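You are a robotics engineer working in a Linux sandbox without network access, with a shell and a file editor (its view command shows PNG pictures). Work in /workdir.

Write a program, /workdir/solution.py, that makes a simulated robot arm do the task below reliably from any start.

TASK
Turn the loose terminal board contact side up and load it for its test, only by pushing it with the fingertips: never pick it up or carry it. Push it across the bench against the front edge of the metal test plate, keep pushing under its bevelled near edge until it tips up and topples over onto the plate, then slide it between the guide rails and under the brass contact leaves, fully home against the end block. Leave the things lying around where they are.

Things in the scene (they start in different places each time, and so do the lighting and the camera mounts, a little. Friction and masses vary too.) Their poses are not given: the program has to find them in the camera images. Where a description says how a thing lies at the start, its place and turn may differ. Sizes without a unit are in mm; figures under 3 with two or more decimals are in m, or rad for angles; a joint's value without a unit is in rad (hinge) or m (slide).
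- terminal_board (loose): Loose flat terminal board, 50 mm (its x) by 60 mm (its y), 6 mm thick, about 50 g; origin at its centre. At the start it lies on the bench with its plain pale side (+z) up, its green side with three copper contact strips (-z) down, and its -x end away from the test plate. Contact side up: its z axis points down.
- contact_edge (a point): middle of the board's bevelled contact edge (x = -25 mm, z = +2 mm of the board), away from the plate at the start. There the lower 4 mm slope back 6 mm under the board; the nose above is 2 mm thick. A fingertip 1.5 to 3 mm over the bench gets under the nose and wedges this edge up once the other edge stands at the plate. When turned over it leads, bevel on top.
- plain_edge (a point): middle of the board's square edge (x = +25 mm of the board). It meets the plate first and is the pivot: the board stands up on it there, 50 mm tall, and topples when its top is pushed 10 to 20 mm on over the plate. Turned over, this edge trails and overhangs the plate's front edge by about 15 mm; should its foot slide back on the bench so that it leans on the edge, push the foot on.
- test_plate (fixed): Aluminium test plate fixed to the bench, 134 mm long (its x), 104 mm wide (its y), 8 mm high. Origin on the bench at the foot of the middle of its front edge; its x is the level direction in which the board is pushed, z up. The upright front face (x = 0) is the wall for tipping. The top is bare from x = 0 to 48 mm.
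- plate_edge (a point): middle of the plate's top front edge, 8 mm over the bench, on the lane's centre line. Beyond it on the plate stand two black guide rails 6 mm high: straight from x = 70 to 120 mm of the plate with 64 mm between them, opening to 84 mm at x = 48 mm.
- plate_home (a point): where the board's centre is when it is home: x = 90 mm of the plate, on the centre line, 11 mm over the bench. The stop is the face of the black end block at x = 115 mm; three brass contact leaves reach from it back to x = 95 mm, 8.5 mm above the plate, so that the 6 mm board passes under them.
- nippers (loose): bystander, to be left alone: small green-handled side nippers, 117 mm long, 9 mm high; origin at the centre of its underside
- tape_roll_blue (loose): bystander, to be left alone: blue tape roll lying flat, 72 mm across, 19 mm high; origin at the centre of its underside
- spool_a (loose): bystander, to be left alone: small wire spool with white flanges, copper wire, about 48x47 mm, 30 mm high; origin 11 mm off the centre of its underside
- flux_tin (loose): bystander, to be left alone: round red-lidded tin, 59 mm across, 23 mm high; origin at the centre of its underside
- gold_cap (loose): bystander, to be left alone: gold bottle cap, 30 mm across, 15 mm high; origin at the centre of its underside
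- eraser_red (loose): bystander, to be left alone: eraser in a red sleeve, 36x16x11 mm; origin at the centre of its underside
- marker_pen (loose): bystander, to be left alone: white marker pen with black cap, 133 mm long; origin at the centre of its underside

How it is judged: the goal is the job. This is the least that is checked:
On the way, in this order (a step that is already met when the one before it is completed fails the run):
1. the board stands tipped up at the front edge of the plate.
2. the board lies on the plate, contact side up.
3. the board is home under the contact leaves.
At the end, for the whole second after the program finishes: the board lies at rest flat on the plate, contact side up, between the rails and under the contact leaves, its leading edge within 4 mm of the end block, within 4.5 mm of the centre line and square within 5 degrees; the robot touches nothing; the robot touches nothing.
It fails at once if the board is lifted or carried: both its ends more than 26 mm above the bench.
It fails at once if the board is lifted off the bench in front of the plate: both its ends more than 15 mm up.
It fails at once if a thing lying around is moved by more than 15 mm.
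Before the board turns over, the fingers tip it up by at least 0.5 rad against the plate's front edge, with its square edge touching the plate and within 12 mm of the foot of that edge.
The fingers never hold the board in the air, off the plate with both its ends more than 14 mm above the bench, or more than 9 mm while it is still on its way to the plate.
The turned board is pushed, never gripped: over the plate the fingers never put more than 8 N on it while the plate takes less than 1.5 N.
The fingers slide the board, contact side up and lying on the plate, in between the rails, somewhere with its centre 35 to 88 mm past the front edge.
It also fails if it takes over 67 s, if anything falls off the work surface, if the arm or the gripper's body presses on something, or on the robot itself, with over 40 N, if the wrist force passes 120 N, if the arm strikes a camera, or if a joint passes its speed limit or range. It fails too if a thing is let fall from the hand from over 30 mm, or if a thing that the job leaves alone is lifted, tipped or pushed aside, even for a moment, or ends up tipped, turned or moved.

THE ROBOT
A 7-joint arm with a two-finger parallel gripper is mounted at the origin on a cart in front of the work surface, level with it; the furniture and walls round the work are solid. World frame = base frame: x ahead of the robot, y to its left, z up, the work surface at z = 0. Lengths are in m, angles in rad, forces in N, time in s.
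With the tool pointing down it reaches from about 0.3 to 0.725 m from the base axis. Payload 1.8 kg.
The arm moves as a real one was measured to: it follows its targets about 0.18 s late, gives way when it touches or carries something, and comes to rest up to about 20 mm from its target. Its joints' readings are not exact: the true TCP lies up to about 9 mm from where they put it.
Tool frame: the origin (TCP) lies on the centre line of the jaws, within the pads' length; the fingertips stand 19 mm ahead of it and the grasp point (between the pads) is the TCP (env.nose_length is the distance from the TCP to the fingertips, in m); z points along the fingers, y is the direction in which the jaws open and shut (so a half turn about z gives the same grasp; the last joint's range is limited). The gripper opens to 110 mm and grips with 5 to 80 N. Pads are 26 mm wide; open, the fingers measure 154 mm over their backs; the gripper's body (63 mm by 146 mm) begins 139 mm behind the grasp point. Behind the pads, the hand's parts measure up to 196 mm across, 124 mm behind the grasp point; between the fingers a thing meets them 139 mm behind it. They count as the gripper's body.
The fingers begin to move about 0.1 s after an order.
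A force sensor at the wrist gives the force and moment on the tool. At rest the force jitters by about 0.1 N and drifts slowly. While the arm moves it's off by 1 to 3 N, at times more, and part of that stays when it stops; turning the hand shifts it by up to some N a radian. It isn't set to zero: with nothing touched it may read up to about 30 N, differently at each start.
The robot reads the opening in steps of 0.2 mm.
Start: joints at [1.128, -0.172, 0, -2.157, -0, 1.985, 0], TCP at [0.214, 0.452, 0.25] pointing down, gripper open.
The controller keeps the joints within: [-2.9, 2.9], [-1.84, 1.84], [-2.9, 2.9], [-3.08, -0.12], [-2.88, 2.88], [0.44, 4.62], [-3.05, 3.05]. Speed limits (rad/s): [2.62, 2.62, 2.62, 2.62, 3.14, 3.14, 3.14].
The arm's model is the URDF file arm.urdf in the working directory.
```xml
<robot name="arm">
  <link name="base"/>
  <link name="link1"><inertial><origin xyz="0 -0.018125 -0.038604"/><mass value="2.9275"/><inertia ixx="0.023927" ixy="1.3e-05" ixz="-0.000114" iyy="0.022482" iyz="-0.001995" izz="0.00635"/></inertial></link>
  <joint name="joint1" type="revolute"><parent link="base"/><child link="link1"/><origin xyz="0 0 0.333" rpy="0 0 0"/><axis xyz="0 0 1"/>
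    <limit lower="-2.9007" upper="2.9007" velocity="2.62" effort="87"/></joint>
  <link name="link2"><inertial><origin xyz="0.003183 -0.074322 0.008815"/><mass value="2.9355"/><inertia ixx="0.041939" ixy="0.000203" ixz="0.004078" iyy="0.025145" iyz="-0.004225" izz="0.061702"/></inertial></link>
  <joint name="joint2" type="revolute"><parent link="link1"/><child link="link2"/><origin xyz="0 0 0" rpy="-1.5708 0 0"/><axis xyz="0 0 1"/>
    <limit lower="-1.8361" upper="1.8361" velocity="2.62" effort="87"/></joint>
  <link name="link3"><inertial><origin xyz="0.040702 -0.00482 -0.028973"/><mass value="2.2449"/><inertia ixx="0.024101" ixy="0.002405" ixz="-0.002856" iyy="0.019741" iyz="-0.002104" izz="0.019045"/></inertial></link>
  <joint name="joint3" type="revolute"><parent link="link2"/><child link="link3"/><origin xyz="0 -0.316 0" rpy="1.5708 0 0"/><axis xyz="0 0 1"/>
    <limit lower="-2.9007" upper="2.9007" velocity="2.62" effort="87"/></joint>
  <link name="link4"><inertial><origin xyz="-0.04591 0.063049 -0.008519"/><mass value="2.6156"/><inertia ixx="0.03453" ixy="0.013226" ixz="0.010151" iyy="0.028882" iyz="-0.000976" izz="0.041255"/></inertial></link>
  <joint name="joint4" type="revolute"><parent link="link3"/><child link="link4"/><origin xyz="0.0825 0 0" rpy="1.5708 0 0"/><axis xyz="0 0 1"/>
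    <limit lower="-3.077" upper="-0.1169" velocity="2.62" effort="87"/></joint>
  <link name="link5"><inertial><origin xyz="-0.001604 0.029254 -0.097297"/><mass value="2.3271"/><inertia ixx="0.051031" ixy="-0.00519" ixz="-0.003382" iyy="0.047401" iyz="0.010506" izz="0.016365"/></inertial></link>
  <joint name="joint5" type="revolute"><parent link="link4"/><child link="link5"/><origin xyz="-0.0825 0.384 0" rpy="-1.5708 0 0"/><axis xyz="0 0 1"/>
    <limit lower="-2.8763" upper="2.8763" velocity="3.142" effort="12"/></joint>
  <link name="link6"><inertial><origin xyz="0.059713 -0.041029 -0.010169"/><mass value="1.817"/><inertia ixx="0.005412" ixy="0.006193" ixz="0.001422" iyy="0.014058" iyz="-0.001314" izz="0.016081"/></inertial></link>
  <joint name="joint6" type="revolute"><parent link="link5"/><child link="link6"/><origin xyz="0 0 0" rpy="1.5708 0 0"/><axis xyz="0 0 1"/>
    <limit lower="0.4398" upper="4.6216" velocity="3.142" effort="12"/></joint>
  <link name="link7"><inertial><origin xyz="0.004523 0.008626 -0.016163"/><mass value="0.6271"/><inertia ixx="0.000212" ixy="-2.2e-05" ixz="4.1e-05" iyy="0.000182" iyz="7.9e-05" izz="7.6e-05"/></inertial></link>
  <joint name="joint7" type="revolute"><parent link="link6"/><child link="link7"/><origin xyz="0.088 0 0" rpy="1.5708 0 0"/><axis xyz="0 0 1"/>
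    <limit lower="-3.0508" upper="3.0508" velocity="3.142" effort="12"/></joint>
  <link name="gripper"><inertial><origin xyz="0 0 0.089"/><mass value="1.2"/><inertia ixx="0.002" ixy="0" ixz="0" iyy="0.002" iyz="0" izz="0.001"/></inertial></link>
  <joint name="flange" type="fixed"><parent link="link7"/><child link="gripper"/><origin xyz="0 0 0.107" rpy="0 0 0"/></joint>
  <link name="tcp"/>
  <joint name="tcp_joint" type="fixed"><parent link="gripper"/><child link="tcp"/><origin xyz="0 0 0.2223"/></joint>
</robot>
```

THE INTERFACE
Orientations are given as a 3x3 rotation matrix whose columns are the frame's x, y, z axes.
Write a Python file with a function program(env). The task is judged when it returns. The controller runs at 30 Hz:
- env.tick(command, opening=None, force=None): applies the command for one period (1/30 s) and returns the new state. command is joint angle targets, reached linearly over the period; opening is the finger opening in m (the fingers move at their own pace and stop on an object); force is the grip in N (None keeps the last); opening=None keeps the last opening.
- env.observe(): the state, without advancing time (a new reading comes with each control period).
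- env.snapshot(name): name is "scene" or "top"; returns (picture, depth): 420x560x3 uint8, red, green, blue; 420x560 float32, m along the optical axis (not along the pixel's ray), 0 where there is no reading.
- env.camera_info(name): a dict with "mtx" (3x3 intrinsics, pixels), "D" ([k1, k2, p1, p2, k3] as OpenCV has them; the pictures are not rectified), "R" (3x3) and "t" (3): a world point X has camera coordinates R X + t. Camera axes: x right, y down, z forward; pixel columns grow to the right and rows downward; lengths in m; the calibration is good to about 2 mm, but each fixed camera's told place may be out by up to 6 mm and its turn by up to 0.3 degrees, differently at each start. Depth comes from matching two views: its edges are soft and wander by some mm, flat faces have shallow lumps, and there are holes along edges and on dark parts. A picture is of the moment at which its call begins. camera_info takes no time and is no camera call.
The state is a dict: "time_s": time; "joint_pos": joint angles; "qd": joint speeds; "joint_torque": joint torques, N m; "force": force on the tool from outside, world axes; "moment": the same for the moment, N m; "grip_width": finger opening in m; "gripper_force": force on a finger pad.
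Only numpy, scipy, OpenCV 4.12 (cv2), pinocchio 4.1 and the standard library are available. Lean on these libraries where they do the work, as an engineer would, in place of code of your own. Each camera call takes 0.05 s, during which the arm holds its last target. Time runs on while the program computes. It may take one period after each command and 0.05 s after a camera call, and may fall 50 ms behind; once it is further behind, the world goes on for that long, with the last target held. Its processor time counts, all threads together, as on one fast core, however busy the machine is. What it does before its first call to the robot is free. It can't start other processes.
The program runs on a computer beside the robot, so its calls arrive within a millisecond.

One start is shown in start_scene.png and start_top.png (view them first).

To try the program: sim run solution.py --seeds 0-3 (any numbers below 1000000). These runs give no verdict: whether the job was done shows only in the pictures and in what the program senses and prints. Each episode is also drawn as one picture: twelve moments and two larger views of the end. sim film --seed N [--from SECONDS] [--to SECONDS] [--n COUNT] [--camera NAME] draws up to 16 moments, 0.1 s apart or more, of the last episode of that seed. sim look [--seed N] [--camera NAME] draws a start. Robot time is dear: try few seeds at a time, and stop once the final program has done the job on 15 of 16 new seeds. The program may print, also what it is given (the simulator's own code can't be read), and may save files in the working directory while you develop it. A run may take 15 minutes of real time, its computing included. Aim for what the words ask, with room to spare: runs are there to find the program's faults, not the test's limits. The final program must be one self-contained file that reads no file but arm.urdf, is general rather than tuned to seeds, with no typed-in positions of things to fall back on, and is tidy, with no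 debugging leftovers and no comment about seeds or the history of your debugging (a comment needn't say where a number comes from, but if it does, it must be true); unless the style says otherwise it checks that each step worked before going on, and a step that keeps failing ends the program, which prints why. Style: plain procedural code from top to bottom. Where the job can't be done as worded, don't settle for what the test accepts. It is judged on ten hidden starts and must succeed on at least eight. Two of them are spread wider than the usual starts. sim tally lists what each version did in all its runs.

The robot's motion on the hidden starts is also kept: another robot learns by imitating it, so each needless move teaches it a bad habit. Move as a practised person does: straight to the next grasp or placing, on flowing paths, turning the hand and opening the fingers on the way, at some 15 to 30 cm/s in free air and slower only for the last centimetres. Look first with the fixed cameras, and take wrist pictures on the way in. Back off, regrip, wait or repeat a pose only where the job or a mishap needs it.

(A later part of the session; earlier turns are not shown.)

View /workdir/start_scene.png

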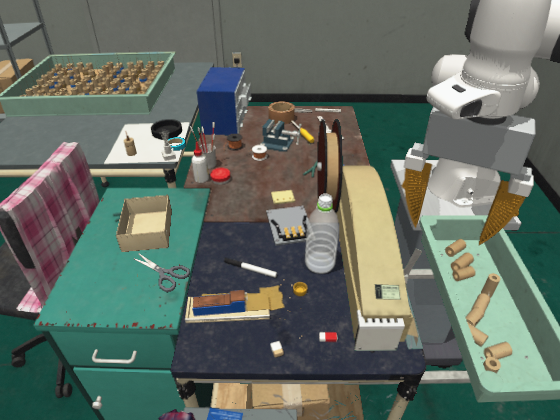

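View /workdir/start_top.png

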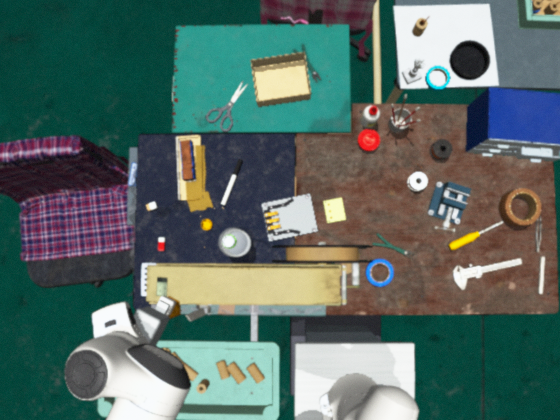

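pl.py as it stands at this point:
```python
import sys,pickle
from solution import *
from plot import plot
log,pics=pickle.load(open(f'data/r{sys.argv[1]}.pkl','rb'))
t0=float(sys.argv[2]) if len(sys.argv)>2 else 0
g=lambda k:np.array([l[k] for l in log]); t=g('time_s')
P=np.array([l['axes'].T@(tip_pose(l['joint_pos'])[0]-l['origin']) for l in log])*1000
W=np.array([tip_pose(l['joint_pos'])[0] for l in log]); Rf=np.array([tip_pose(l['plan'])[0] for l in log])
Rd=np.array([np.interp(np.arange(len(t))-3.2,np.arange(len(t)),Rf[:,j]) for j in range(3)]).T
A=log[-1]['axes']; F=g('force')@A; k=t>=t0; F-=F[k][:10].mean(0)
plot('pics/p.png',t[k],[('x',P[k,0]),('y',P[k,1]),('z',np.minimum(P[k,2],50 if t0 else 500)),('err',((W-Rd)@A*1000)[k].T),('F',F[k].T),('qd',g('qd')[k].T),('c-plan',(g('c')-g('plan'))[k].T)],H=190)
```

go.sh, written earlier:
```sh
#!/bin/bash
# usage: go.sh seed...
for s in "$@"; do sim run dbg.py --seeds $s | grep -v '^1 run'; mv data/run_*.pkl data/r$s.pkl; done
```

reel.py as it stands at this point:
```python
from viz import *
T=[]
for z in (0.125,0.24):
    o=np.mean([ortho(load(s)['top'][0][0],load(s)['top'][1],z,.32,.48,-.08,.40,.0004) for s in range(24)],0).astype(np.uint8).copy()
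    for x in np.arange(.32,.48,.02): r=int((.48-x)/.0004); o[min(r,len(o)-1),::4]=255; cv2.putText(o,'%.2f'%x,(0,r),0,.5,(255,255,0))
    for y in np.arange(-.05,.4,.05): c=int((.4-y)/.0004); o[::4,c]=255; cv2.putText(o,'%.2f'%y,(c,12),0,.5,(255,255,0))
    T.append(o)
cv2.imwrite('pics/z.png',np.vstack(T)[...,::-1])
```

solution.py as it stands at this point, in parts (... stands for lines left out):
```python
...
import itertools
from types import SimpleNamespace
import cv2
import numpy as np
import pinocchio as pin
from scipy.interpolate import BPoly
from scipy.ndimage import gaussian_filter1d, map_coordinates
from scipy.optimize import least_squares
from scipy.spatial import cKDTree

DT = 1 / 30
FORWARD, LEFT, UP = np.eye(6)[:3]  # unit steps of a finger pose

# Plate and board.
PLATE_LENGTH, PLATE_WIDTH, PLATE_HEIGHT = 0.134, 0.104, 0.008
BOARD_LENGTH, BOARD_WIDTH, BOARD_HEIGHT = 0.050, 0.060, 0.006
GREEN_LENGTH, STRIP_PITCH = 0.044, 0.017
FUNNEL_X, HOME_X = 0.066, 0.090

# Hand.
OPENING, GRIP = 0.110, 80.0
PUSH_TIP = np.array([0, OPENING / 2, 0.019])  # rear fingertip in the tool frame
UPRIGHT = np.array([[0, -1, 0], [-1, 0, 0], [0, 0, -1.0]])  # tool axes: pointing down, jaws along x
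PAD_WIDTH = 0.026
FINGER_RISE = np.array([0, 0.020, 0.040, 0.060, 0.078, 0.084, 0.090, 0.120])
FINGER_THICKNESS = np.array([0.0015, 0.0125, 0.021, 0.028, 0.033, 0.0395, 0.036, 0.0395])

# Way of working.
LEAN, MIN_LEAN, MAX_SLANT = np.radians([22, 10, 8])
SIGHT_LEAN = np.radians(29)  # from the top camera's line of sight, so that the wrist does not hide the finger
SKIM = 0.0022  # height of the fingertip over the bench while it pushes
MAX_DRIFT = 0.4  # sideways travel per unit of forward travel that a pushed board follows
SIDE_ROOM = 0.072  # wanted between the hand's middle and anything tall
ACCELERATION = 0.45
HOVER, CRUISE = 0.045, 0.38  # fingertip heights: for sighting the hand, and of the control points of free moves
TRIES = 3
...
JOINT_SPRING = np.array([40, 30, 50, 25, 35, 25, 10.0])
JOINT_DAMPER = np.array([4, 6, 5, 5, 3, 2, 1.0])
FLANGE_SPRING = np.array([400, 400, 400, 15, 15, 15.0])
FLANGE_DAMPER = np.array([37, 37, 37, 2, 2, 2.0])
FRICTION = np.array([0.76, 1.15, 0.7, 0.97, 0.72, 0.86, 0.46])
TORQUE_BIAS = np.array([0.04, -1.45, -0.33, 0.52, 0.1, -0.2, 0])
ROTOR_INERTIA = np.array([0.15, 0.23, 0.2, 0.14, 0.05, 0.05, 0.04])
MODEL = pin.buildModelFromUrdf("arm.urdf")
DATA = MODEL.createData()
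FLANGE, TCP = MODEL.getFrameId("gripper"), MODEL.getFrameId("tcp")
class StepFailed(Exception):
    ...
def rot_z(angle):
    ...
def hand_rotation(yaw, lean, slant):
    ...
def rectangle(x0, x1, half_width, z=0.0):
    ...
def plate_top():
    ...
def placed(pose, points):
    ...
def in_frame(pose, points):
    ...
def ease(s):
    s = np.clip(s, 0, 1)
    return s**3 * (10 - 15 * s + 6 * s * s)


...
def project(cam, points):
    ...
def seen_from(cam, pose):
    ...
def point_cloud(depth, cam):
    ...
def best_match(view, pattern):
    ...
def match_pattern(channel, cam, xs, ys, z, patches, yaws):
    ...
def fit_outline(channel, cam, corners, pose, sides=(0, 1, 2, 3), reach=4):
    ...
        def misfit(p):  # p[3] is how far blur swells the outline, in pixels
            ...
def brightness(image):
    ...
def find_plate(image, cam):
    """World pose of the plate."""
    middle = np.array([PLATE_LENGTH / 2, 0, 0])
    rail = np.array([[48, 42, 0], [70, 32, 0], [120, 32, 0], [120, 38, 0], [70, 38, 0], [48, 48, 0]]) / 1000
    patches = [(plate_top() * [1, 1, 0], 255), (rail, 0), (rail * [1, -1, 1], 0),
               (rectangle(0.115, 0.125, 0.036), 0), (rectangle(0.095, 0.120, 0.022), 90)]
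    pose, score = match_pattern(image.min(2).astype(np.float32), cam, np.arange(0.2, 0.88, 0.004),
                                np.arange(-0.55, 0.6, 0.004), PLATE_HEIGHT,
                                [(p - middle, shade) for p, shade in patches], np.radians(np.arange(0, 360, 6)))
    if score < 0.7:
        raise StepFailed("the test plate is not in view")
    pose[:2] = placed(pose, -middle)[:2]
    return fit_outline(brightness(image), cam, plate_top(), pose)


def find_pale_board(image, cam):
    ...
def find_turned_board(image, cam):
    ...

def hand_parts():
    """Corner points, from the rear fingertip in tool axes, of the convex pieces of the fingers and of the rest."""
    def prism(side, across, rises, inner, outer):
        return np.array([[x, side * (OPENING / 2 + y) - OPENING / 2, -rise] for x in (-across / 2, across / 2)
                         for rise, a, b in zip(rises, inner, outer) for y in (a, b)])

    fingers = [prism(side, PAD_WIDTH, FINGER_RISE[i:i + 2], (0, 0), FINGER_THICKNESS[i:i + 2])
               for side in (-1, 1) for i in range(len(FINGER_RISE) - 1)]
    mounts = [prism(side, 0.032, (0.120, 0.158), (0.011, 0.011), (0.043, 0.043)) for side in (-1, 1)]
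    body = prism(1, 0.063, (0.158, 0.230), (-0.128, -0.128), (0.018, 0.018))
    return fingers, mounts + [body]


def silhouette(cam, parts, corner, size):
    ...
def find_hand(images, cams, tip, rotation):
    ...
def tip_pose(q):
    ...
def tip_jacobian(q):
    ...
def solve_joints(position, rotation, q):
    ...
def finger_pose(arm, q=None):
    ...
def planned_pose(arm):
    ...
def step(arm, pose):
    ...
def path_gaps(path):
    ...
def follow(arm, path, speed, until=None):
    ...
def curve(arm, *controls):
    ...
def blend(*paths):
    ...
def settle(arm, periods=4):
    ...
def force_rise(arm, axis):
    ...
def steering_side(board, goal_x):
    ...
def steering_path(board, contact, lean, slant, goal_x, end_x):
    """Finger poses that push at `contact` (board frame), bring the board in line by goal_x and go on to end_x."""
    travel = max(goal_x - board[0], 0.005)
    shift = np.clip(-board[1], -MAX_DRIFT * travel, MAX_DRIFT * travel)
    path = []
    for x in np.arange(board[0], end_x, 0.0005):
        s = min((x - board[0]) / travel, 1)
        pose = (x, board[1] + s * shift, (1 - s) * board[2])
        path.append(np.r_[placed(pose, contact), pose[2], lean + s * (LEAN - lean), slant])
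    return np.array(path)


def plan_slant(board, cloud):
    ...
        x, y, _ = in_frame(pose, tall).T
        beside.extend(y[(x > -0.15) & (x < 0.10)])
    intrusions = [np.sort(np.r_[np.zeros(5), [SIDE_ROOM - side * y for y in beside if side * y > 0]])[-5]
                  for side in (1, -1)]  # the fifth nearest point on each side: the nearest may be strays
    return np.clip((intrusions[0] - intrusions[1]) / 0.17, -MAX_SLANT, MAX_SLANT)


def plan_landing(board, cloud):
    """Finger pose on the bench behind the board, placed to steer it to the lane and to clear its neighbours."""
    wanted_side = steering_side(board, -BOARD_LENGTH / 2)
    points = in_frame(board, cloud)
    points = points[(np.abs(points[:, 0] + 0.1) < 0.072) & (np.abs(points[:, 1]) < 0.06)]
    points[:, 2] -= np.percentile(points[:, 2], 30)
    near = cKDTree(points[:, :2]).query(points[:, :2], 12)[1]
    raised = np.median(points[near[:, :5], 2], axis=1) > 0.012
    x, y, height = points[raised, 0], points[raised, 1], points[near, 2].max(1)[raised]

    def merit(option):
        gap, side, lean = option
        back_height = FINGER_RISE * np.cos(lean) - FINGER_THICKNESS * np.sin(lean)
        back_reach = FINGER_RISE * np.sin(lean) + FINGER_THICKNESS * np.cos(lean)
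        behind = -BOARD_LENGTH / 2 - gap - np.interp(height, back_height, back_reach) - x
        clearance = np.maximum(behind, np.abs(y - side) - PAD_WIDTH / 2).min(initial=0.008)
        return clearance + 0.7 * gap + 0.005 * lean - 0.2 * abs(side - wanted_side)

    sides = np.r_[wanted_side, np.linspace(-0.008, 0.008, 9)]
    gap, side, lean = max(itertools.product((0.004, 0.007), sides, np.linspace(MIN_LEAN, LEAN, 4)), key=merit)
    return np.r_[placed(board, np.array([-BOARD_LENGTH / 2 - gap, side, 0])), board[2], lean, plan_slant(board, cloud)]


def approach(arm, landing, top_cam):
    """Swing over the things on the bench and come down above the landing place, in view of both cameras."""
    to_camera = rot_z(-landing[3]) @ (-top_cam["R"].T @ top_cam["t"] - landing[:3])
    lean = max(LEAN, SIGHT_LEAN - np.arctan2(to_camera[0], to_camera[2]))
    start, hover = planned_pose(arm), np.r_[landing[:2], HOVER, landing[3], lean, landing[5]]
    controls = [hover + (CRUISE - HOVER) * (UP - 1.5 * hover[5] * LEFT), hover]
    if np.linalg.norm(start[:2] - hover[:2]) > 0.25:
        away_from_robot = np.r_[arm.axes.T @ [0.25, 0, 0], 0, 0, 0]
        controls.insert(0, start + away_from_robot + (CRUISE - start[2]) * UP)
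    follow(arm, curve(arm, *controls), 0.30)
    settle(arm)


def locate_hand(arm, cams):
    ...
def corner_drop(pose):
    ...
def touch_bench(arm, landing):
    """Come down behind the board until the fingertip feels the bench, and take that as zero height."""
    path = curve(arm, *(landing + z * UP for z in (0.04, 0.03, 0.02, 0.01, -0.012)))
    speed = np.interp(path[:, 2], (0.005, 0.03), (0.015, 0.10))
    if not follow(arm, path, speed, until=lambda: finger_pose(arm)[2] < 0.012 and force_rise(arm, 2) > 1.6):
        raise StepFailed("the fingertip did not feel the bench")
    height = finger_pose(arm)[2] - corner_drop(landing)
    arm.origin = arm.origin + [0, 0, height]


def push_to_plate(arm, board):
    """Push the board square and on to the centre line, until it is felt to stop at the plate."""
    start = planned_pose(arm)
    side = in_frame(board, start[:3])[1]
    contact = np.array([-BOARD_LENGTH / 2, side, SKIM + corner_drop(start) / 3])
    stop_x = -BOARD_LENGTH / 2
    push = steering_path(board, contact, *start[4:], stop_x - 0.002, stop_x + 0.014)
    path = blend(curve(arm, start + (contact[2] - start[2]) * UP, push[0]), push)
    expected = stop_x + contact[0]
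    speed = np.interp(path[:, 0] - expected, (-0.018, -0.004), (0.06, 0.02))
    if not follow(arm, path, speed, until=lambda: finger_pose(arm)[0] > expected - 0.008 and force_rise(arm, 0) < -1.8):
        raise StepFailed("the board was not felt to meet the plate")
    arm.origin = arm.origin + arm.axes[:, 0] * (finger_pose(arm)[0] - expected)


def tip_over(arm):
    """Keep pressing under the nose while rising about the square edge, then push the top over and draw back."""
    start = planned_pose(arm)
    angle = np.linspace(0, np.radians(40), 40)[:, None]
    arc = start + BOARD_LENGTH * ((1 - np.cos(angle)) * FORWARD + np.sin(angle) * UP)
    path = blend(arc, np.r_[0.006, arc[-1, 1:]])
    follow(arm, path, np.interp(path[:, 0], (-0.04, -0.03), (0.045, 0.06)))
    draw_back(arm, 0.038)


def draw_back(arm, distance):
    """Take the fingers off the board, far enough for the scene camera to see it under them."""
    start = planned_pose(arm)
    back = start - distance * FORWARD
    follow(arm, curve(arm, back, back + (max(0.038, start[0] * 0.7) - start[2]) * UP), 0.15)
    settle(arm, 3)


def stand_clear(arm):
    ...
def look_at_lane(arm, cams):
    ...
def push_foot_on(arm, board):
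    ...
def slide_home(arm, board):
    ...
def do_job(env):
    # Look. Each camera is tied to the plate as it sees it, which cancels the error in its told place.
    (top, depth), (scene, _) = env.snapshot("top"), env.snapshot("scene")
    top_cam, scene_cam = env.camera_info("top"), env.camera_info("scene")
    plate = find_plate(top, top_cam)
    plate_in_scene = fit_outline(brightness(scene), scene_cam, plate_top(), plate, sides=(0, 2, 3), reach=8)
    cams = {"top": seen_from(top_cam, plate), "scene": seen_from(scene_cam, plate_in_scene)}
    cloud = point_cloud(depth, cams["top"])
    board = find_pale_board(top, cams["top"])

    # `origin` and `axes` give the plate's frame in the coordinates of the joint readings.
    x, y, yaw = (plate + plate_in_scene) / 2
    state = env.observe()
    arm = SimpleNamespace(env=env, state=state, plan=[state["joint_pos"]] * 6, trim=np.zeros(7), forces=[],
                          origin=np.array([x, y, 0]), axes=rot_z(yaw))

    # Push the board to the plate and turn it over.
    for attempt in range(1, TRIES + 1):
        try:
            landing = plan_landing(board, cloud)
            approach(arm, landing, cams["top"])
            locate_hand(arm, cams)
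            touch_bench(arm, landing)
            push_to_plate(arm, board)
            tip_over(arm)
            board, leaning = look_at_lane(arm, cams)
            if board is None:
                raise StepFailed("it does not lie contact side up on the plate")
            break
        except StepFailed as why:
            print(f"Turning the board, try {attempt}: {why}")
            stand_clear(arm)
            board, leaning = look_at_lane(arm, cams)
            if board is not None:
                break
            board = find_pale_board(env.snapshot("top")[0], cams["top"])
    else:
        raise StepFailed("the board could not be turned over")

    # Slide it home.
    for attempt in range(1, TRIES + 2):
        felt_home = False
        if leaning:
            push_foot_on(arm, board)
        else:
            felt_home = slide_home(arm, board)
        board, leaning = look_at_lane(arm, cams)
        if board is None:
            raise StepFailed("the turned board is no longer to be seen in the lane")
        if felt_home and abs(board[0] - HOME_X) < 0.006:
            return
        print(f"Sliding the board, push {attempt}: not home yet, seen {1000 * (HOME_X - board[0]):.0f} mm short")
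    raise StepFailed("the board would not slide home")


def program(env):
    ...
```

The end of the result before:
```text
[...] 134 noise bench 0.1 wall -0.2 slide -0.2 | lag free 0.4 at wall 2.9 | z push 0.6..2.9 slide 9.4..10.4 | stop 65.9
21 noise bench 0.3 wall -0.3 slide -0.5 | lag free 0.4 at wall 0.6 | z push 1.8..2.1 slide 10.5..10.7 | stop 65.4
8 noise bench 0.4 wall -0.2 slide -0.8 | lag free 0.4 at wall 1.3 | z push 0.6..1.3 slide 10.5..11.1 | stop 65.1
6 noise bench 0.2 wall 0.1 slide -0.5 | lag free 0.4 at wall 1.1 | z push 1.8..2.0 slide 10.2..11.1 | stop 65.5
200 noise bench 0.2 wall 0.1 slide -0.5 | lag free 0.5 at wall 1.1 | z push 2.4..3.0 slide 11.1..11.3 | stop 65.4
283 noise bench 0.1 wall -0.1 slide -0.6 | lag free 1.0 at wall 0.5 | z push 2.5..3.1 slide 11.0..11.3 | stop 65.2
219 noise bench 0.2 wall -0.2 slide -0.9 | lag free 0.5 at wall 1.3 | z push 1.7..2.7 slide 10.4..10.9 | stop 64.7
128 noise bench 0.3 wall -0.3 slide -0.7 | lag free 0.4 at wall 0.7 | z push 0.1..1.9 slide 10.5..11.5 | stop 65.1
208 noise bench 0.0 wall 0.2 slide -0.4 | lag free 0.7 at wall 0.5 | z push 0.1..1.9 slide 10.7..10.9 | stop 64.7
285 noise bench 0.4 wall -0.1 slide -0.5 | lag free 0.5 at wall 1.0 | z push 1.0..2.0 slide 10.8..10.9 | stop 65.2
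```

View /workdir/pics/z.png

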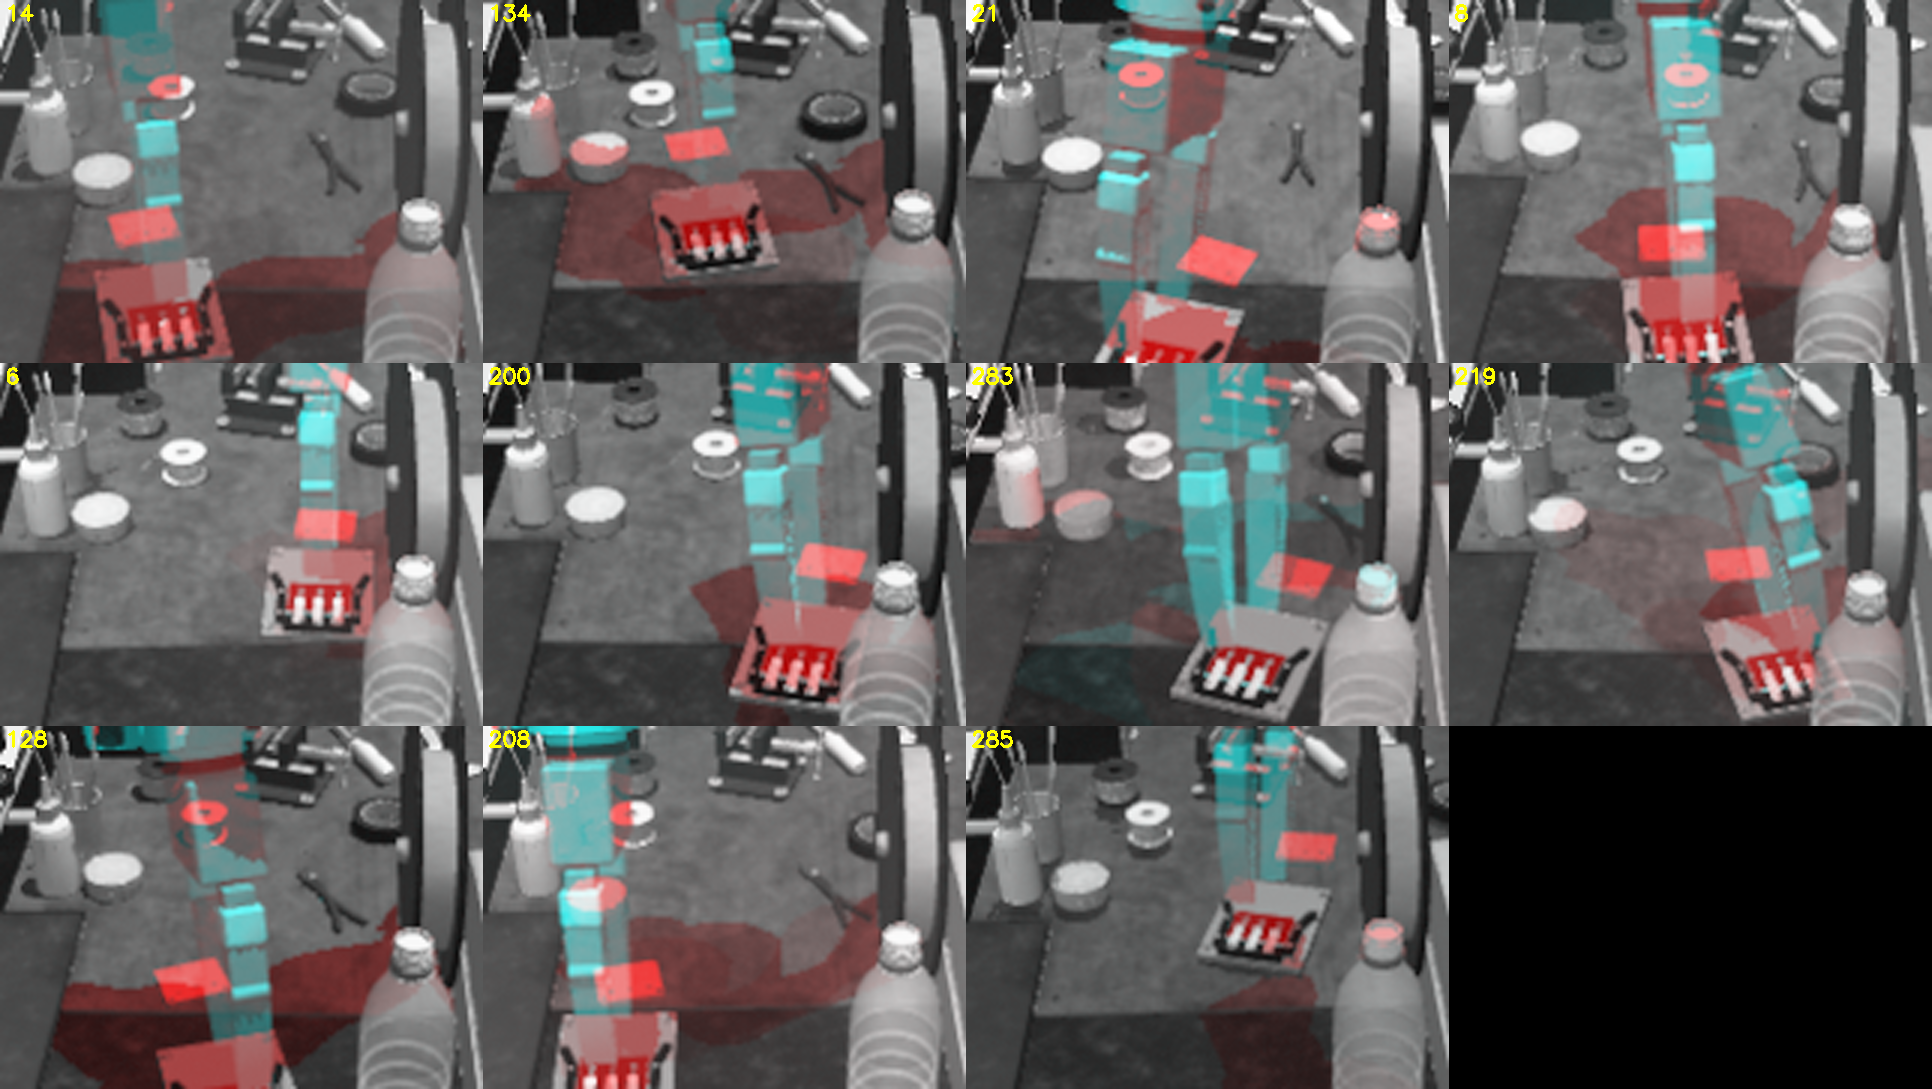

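```bash
cd /workdir; python - <<'E'
s=open('solution.py').read()
def rep(a,b):
    global s
    assert a in s,a
    s=s.replace(a,b)
rep("    arm.origin = arm.origin + [0, 0, height]\n","    arm.origin = arm.origin + [0, 0, height]\n    arm.plan = [arm.state[\"joint_pos\"]] * 6  # stop pressing\n")
rep("follow(arm, path, np.interp(path[:, 0], (-0.04, -0.03), (0.045, 0.06)))","follow(arm, path, 0.045)")
rep("expected - 0.008","expected - 0.006")
rep("np.arange(board[0], end_x, 0.0005)","np.arange(board[0], max(end_x, board[0] + 0.001), 0.0005)")
rep("def approach(arm, landing, top_cam)","def approach(arm, landing, top_cam, sight_lean)")
rep("max(LEAN, SIGHT_LEAN -","max(LEAN, sight_lean -")
rep('approach(arm, landing, cams["top"])','approach(arm, landing, cams["top"], SIGHT_LEAN + np.radians(4) * (attempt - 1))')
rep("    if score < 0.7:\n","    if score < 0.6:\n")
rep("    s = np.clip(s, 0, 1)\n","")
rep("FUNNEL_X, HOME_X = 0.066, 0.090","FUNNEL_X, HOME_X = 0.066, 0.090  # the leading edge should be in line by FUNNEL_X; the centre ends at HOME_X")
rep("GREEN_LENGTH, STRIP_PITCH = 0.044, 0.017","GREEN_LENGTH, STRIP_PITCH = 0.044, 0.017  # the contact side, less its bevel")
rep("FINGER_RISE = ","# A finger's profile: its thickness behind the pad's face at each distance from the tip.\nFINGER_RISE = ")
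rep("    for attempt in range(1, TRIES + 2):","    for attempt in range(1, TRIES + 1):")
rep("TRIES = 3","TRIES = 4")
rep("def plan_landing(board, cloud):\n    \"\"\"Finger pose on the bench behind the board, placed to steer it to the lane and to clear its neighbours.\"\"\"\n    wanted_side = steering_side(board, -BOARD_LENGTH / 2)\n","def plan_landing(board, cloud):\n    \"\"\"Finger pose on the bench behind the board, placed to steer it to the lane and to clear its neighbours.\"\"\"\n    wanted_side = steering_side(board, -BOARD_LENGTH / 2)\n\n    # Things standing behind the board. Depth edges are soft, so each point takes the greatest height near it.\n")
rep('''    fingers = [prism''','''    fingers = [prism''')
rep("def draw_back(arm, distance):\n    \"\"\"Take the fingers off the board, far enough for the scene camera to see it under them.\"\"\"","def draw_back(arm, distance):\n    \"\"\"Take the fingers back off the board, and high enough for the scene camera to see it under them.\"\"\"")
open('solution.py','w').write(s)
E
./go.sh 1001 1002 1003 | grep -v "find_p\|drawn"; python chk.py 1001 1002 1003; python pl.py 1002 3.3
```

View /workdir/pics/p.png

```text
seed 1001: ran (13.58 s, 0.15 s of it while the program computed)
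  peaks (forces smoothed over 0.04 s; joint_speed as a share of its limit): {'wrist_N': 4.45, 'joint_speed': 0.25}
  printed:
    0.25 plan_landing [-123.4   -3.5    0.  -160.1  384.     0. ] 
    3.85 find_hand [2.5 0.4 1.1] 
       origin moved touch_bench [0. 0. 2.]
       origin moved push_to_plate [-0.7  0.   0. ]
    9.40 find_turned_board ['[8.9 0.4 0. ]', 'False'] 
    12.23 slide_home True cpu 0.09
    12.28 find_turned_board ['[89.7  0.8  0. ]', 'False'] 
    Done: the board is home, contact side up
seed 1002: ran (13.34 s, 0.14 s of it while the program computed)
  peaks (forces smoothed over 0.04 s; joint_speed as a share of its limit): {'wrist_N': 3.96, 'joint_speed': 0.25}
  printed:
    0.24 plan_landing [-110.6    4.     0.  -154.9  384.     0. ] 
    3.81 find_hand [3.6 1.4 0.8] 
       origin moved touch_bench [0.  0.  1.9]
       origin moved push_to_plate [ 0.3 -0.   0. ]
    9.16 find_turned_board ['[ 9.3 -0.1  0. ]', 'False'] 
    11.99 slide_home True cpu 0.11
    12.04 find_turned_board ['[89.3 -0.1  0. ]', 'False'] 
    Done: the board is home, contact side up
seed 1003: ran (13.01 s, 0.14 s of it while the program computed)
  peaks (forces smoothed over 0.04 s; joint_speed as a share of its limit): {'wrist_N': 3.74, 'joint_speed': 0.24}
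  printed:
    0.24 plan_landing [-93.1 -14.1   0.  141.3 384.    0. ] 
    3.74 find_hand [6.7 3.8 1.2] 
       origin moved touch_bench [0.  0.  2.3]
       origin moved push_to_plate [0.1 0.  0. ]
    8.82 find_turned_board ['[7.7 0.9 0. ]', 'False'] 
    11.66 slide_home True cpu 0.09
    11.71 find_turned_board ['[89.9 -0.1  0. ]', 'False'] 
    Done: the board is home, contact side up
1001 noise bench 0.2 wall -0.4 slide -0.8 | lag free 0.5 at wall 2.7 | z push 1.0..2.2 slide 9.9..10.5 | stop 65.3
1002 noise bench 0.4 wall -0.6 slide -0.5 | lag free 0.5 at wall 1.2 | z push 1.8..2.3 slide 10.6..10.8 | stop 65.5
1003 noise bench 0.4 wall -0.2 slide -0.6 | lag free 0.4 at wall 0.8 | z push 0.6..1.9 slide 10.7..10.9 | stop 65.2
```

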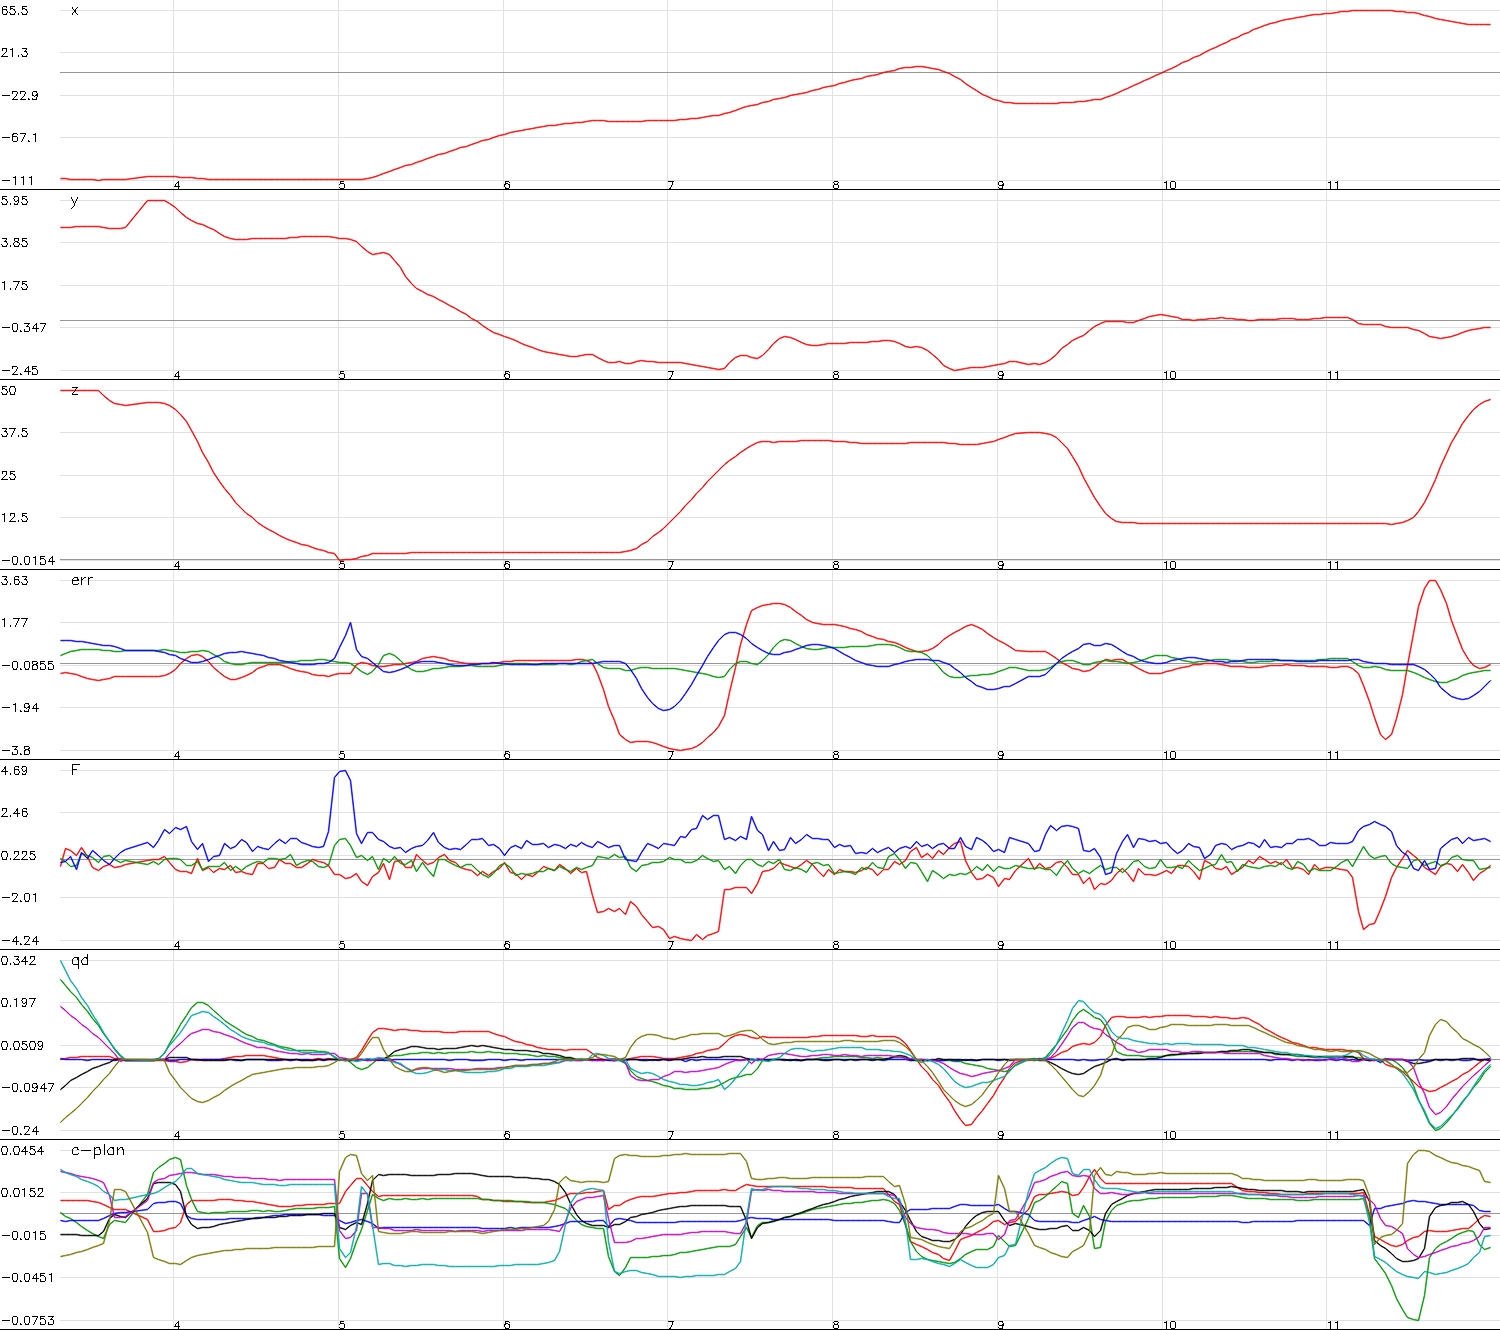

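```bash
cd /workdir; sim run solution.py --seeds 5000-5007; sim run solution.py --seeds 5008-5015; sim tally solution.py | tail -8; awk 'length>120' solution.py
python - <<'E'
import cv2,glob,numpy as np
T=[]
for s in range(5000,5016):
    im=cv2.imread(glob.glob(f'pics/film_*_{s}.png')[0]); a=cv2.resize(im[675+140:675+290,600+195:600+365],None,fx=2.8,fy=2.8,interpolation=cv2.INTER_CUBIC); a=cv2.convertScaleAbs(a,alpha=1.5); cv2.putText(a,str(s),(5,22),0,.8,(0,255,255),2); T.append(a)
cv2.imwrite('pics/z.png',np.vstack([np.hstack(T[i:i+4]) for i in range(0,16,4)]))
E
```

View /workdir/pics/z.png

```text
seed 5000: ran (13.66 s, 0.16 s of it while the program computed)
  peaks (forces smoothed over 0.04 s; joint_speed as a share of its limit): {'wrist_N': 4.2, 'joint_speed': 0.39}
  printed:
    Done: the board is home, contact side up
seed 5001: ran (12.87 s, 0.17 s of it while the program computed)
  peaks (forces smoothed over 0.04 s; joint_speed as a share of its limit): {'wrist_N': 4.11, 'joint_speed': 0.25}
  printed:
    Done: the board is home, contact side up
seed 5002: ran (13.27 s, 0.17 s of it while the program computed)
  peaks (forces smoothed over 0.04 s; joint_speed as a share of its limit): {'wrist_N': 4.55, 'joint_speed': 0.26}
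  printed:
    Done: the board is home, contact side up
seed 5003: ran (13.28 s, 0.15 s of it while the program computed)
  peaks (forces smoothed over 0.04 s; joint_speed as a share of its limit): {'wrist_N': 4.15, 'joint_speed': 0.24}
  printed:
    Done: the board is home, contact side up
seed 5004: ran (13.85 s, 0.15 s of it while the program computed)
  peaks (forces smoothed over 0.04 s; joint_speed as a share of its limit): {'wrist_N': 4.58, 'joint_speed': 0.25}
  printed:
    Done: the board is home, contact side up
seed 5005: ran (13.32 s, 0.16 s of it while the program computed)
  peaks (forces smoothed over 0.04 s; joint_speed as a share of its limit): {'wrist_N': 3.72, 'joint_speed': 0.25}
  printed:
    Done: the board is home, contact side up
seed 5006: ran (13.29 s, 0.16 s of it while the program computed)
  peaks (forces smoothed over 0.04 s; joint_speed as a share of its limit): {'wrist_N': 3.9, 'joint_speed': 0.25}
  printed:
    Done: the board is home, contact side up
seed 5007: ran (13.08 s, 0.15 s of it while the program computed)
  peaks (forces smoothed over 0.04 s; joint_speed as a share of its limit): {'wrist_N': 4.44, 'joint_speed': 0.26}
  printed:
    Done: the board is home, contact side up
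seed 5000 drawn, picture: /workdir/pics/film_58_5000.png
seed 5001 drawn, picture: /workdir/pics/film_58_5001.png
seed 5002 drawn, picture: /workdir/pics/film_58_5002.png
seed 5003 drawn, picture: /workdir/pics/film_58_5003.png
seed 5004 drawn, picture: /workdir/pics/film_58_5004.png
seed 5005 drawn, picture: /workdir/pics/film_58_5005.png
seed 5006 drawn, picture: /workdir/pics/film_58_5006.png
seed 5007 drawn, picture: /workdir/pics/film_58_5007.png
8 run
seed 5008: ran (13.56 s, 0.16 s of it while the program computed)
  peaks (forces smoothed over 0.04 s; joint_speed as a share of its limit): {'wrist_N': 3.93, 'joint_speed': 0.26}
  printed:
    Done: the board is home, contact side up
seed 5009: ran (12.66 s, 0.16 s of it while the program computed)
  peaks (forces smoothed over 0.04 s; joint_speed as a share of its limit): {'wrist_N': 4.18, 'joint_speed': 0.26}
  printed:
    Done: the board is home, contact side up
seed 5010: ran (14.54 s, 0.16 s of it while the program computed)
  peaks (forces smoothed over 0.04 s; joint_speed as a share of its limit): {'wrist_N': 4.82, 'joint_speed': 0.26}
  printed:
    Sliding the board, push 1: not home yet, seen 31 mm short
    Done: the board is home, contact side up
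seed 5011: ran (12.92 s, 0.16 s of it while the program computed)
  peaks (forces smoothed over 0.04 s; joint_speed as a share of its limit): {'wrist_N': 3.79, 'joint_speed': 0.24}
  printed:
    Done: the board is home, contact side up
seed 5012: ran (13.07 s, 0.14 s of it while the program computed)
  peaks (forces smoothed over 0.04 s; joint_speed as a share of its limit): {'wrist_N': 4.22, 'joint_speed': 0.26}
  printed:
    Done: the board is home, contact side up
seed 5013: ran (13.47 s, 0.14 s of it while the program computed)
  peaks (forces smoothed over 0.04 s; joint_speed as a share of its limit): {'wrist_N': 4.08, 'joint_speed': 0.26}
  printed:
    Done: the board is home, contact side up
seed 5014: ran (12.89 s, 0.16 s of it while the program computed)
  peaks (forces smoothed over 0.04 s; joint_speed as a share of its limit): {'wrist_N': 4.26, 'joint_speed': 0.26}
  printed:
    Done: the board is home, contact side up
seed 5015: ran (13.57 s, 0.13 s of it while the program computed)
  peaks (forces smoothed over 0.04 s; joint_speed as a share of its limit): {'wrist_N': 3.77, 'joint_speed': 0.25}
  printed:
    Done: the board is home, contact side up
seed 5008 drawn, picture: /workdir/pics/film_66_5008.png
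seed 5009 drawn, picture: /workdir/pics/film_66_5009.png
seed 5010 drawn, picture: /workdir/pics/film_66_5010.png
seed 5011 drawn, picture: /workdir/pics/film_66_5011.png
seed 5012 drawn, picture: /workdir/pics/film_66_5012.png
seed 5013 drawn, picture: /workdir/pics/film_66_5013.png
seed 5014 drawn, picture: /workdir/pics/film_66_5014.png
seed 5015 drawn, picture: /workdir/pics/film_66_5015.png
8 run
version 1, grab.py: 26 runs, on seeds 0-23; peak wrist force 0 N, highest fall 0 mm, largest shift of a thing to be left alone 0 mm
version 2, e1.py: 1 runs, on seeds 0; peak wrist force 2 N, highest fall 0 mm, largest shift of a thing to be left alone 0 mm
version 3, dbg.py: 14 runs, on seeds 1,6,8-9,14,21,134,200,219,283; peak wrist force 6 N, highest fall 4 mm, largest shift of a thing to be left alone 1 mm
version 4, dbg.py: 7 runs, on seeds 128,200,208,285,1001-1003; peak wrist force 4 N, highest fall 4 mm, largest shift of a thing to be left alone 0 mm
version 5, dbg_lean.py: 1 runs, on seeds 3; peak wrist force 7 N, highest fall 3 mm, largest shift of a thing to be left alone 0 mm
version 6, dbg_lean.py: 1 runs, on seeds 5; peak wrist force 6 N, highest fall 3 mm, largest shift of a thing to be left alone 0 mm
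version 7, solution.py as it stands: 16 runs, on seeds 5000-5015; peak wrist force 5 N, highest fall 3 mm, largest shift of a thing to be left alone 0 mm
```

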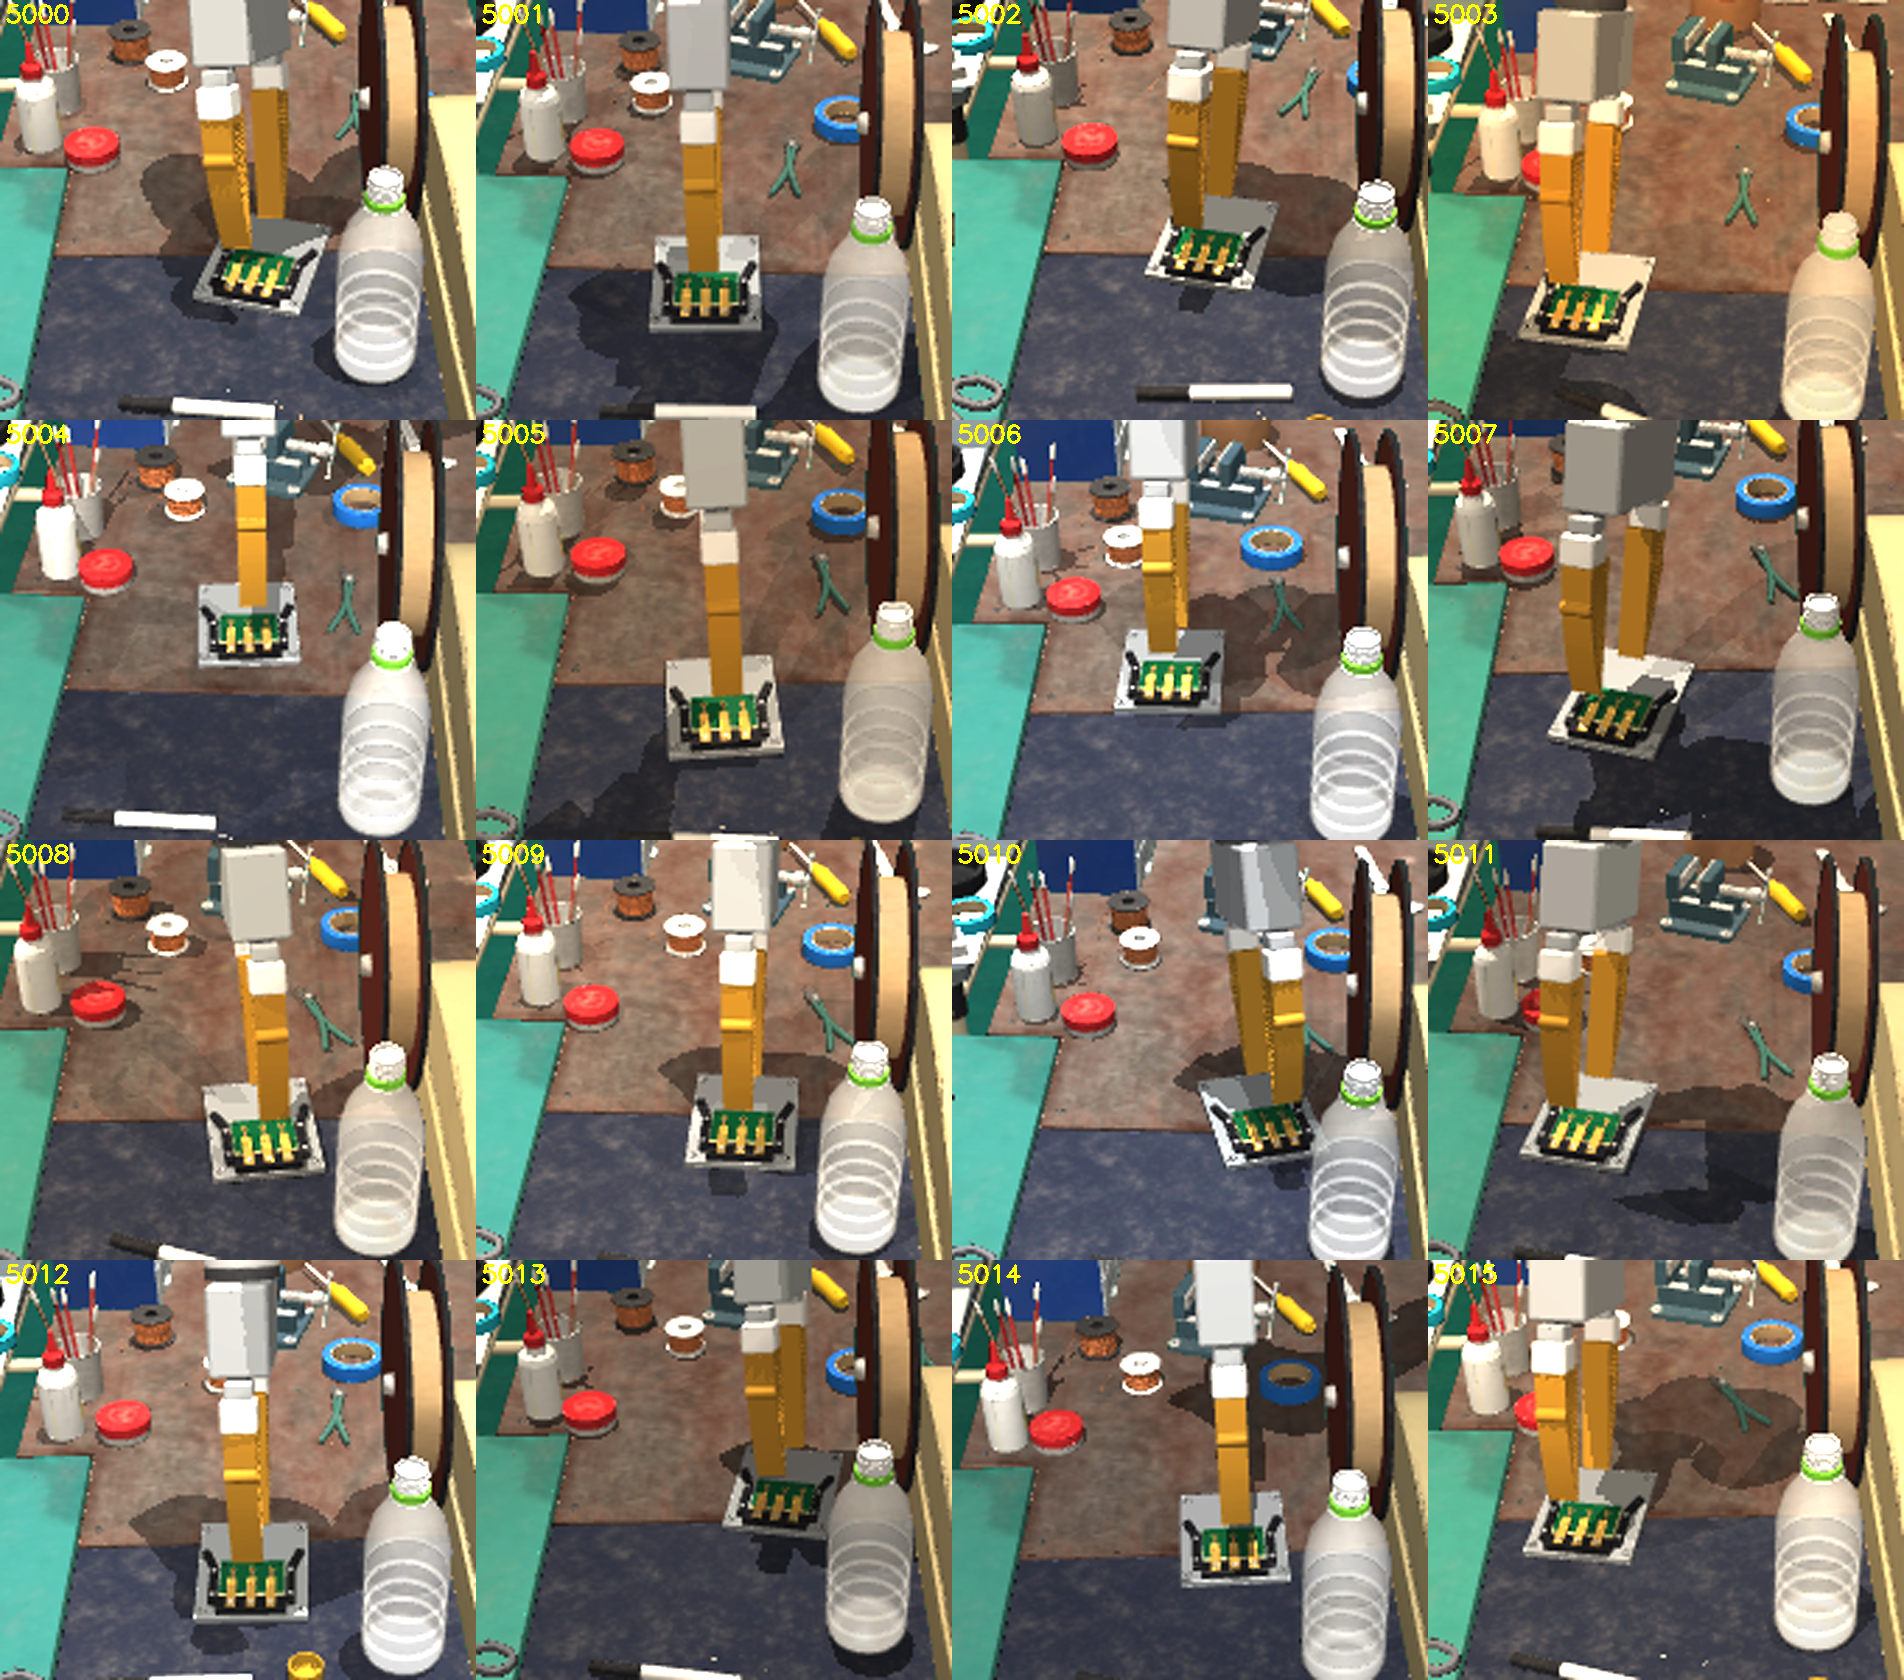

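```bash
cd /workdir; sim tally solution.py | tail -1; python -c "import ast;ast.parse(open('solution.py').read())" && wc -l solution.py; grep -nE "print\(|seed|open\(|pickle|DBG" solution.py
```

```text
version 7, solution.py as it stands: 16 runs, on seeds 5000-5015; peak wrist force 5 N, highest fall 3 mm, largest shift of a thing to be left alone 0 mm
602 solution.py
572:            print(f"Turning the board, try {attempt}: {why}")
593:        print(f"Sliding the board, push {attempt}: not home yet, seen {1000 * (HOME_X - board[0]):.0f} mm short")
600:        print("Done: the board is home, contact side up")
602:        print("Stopped:", why)
```

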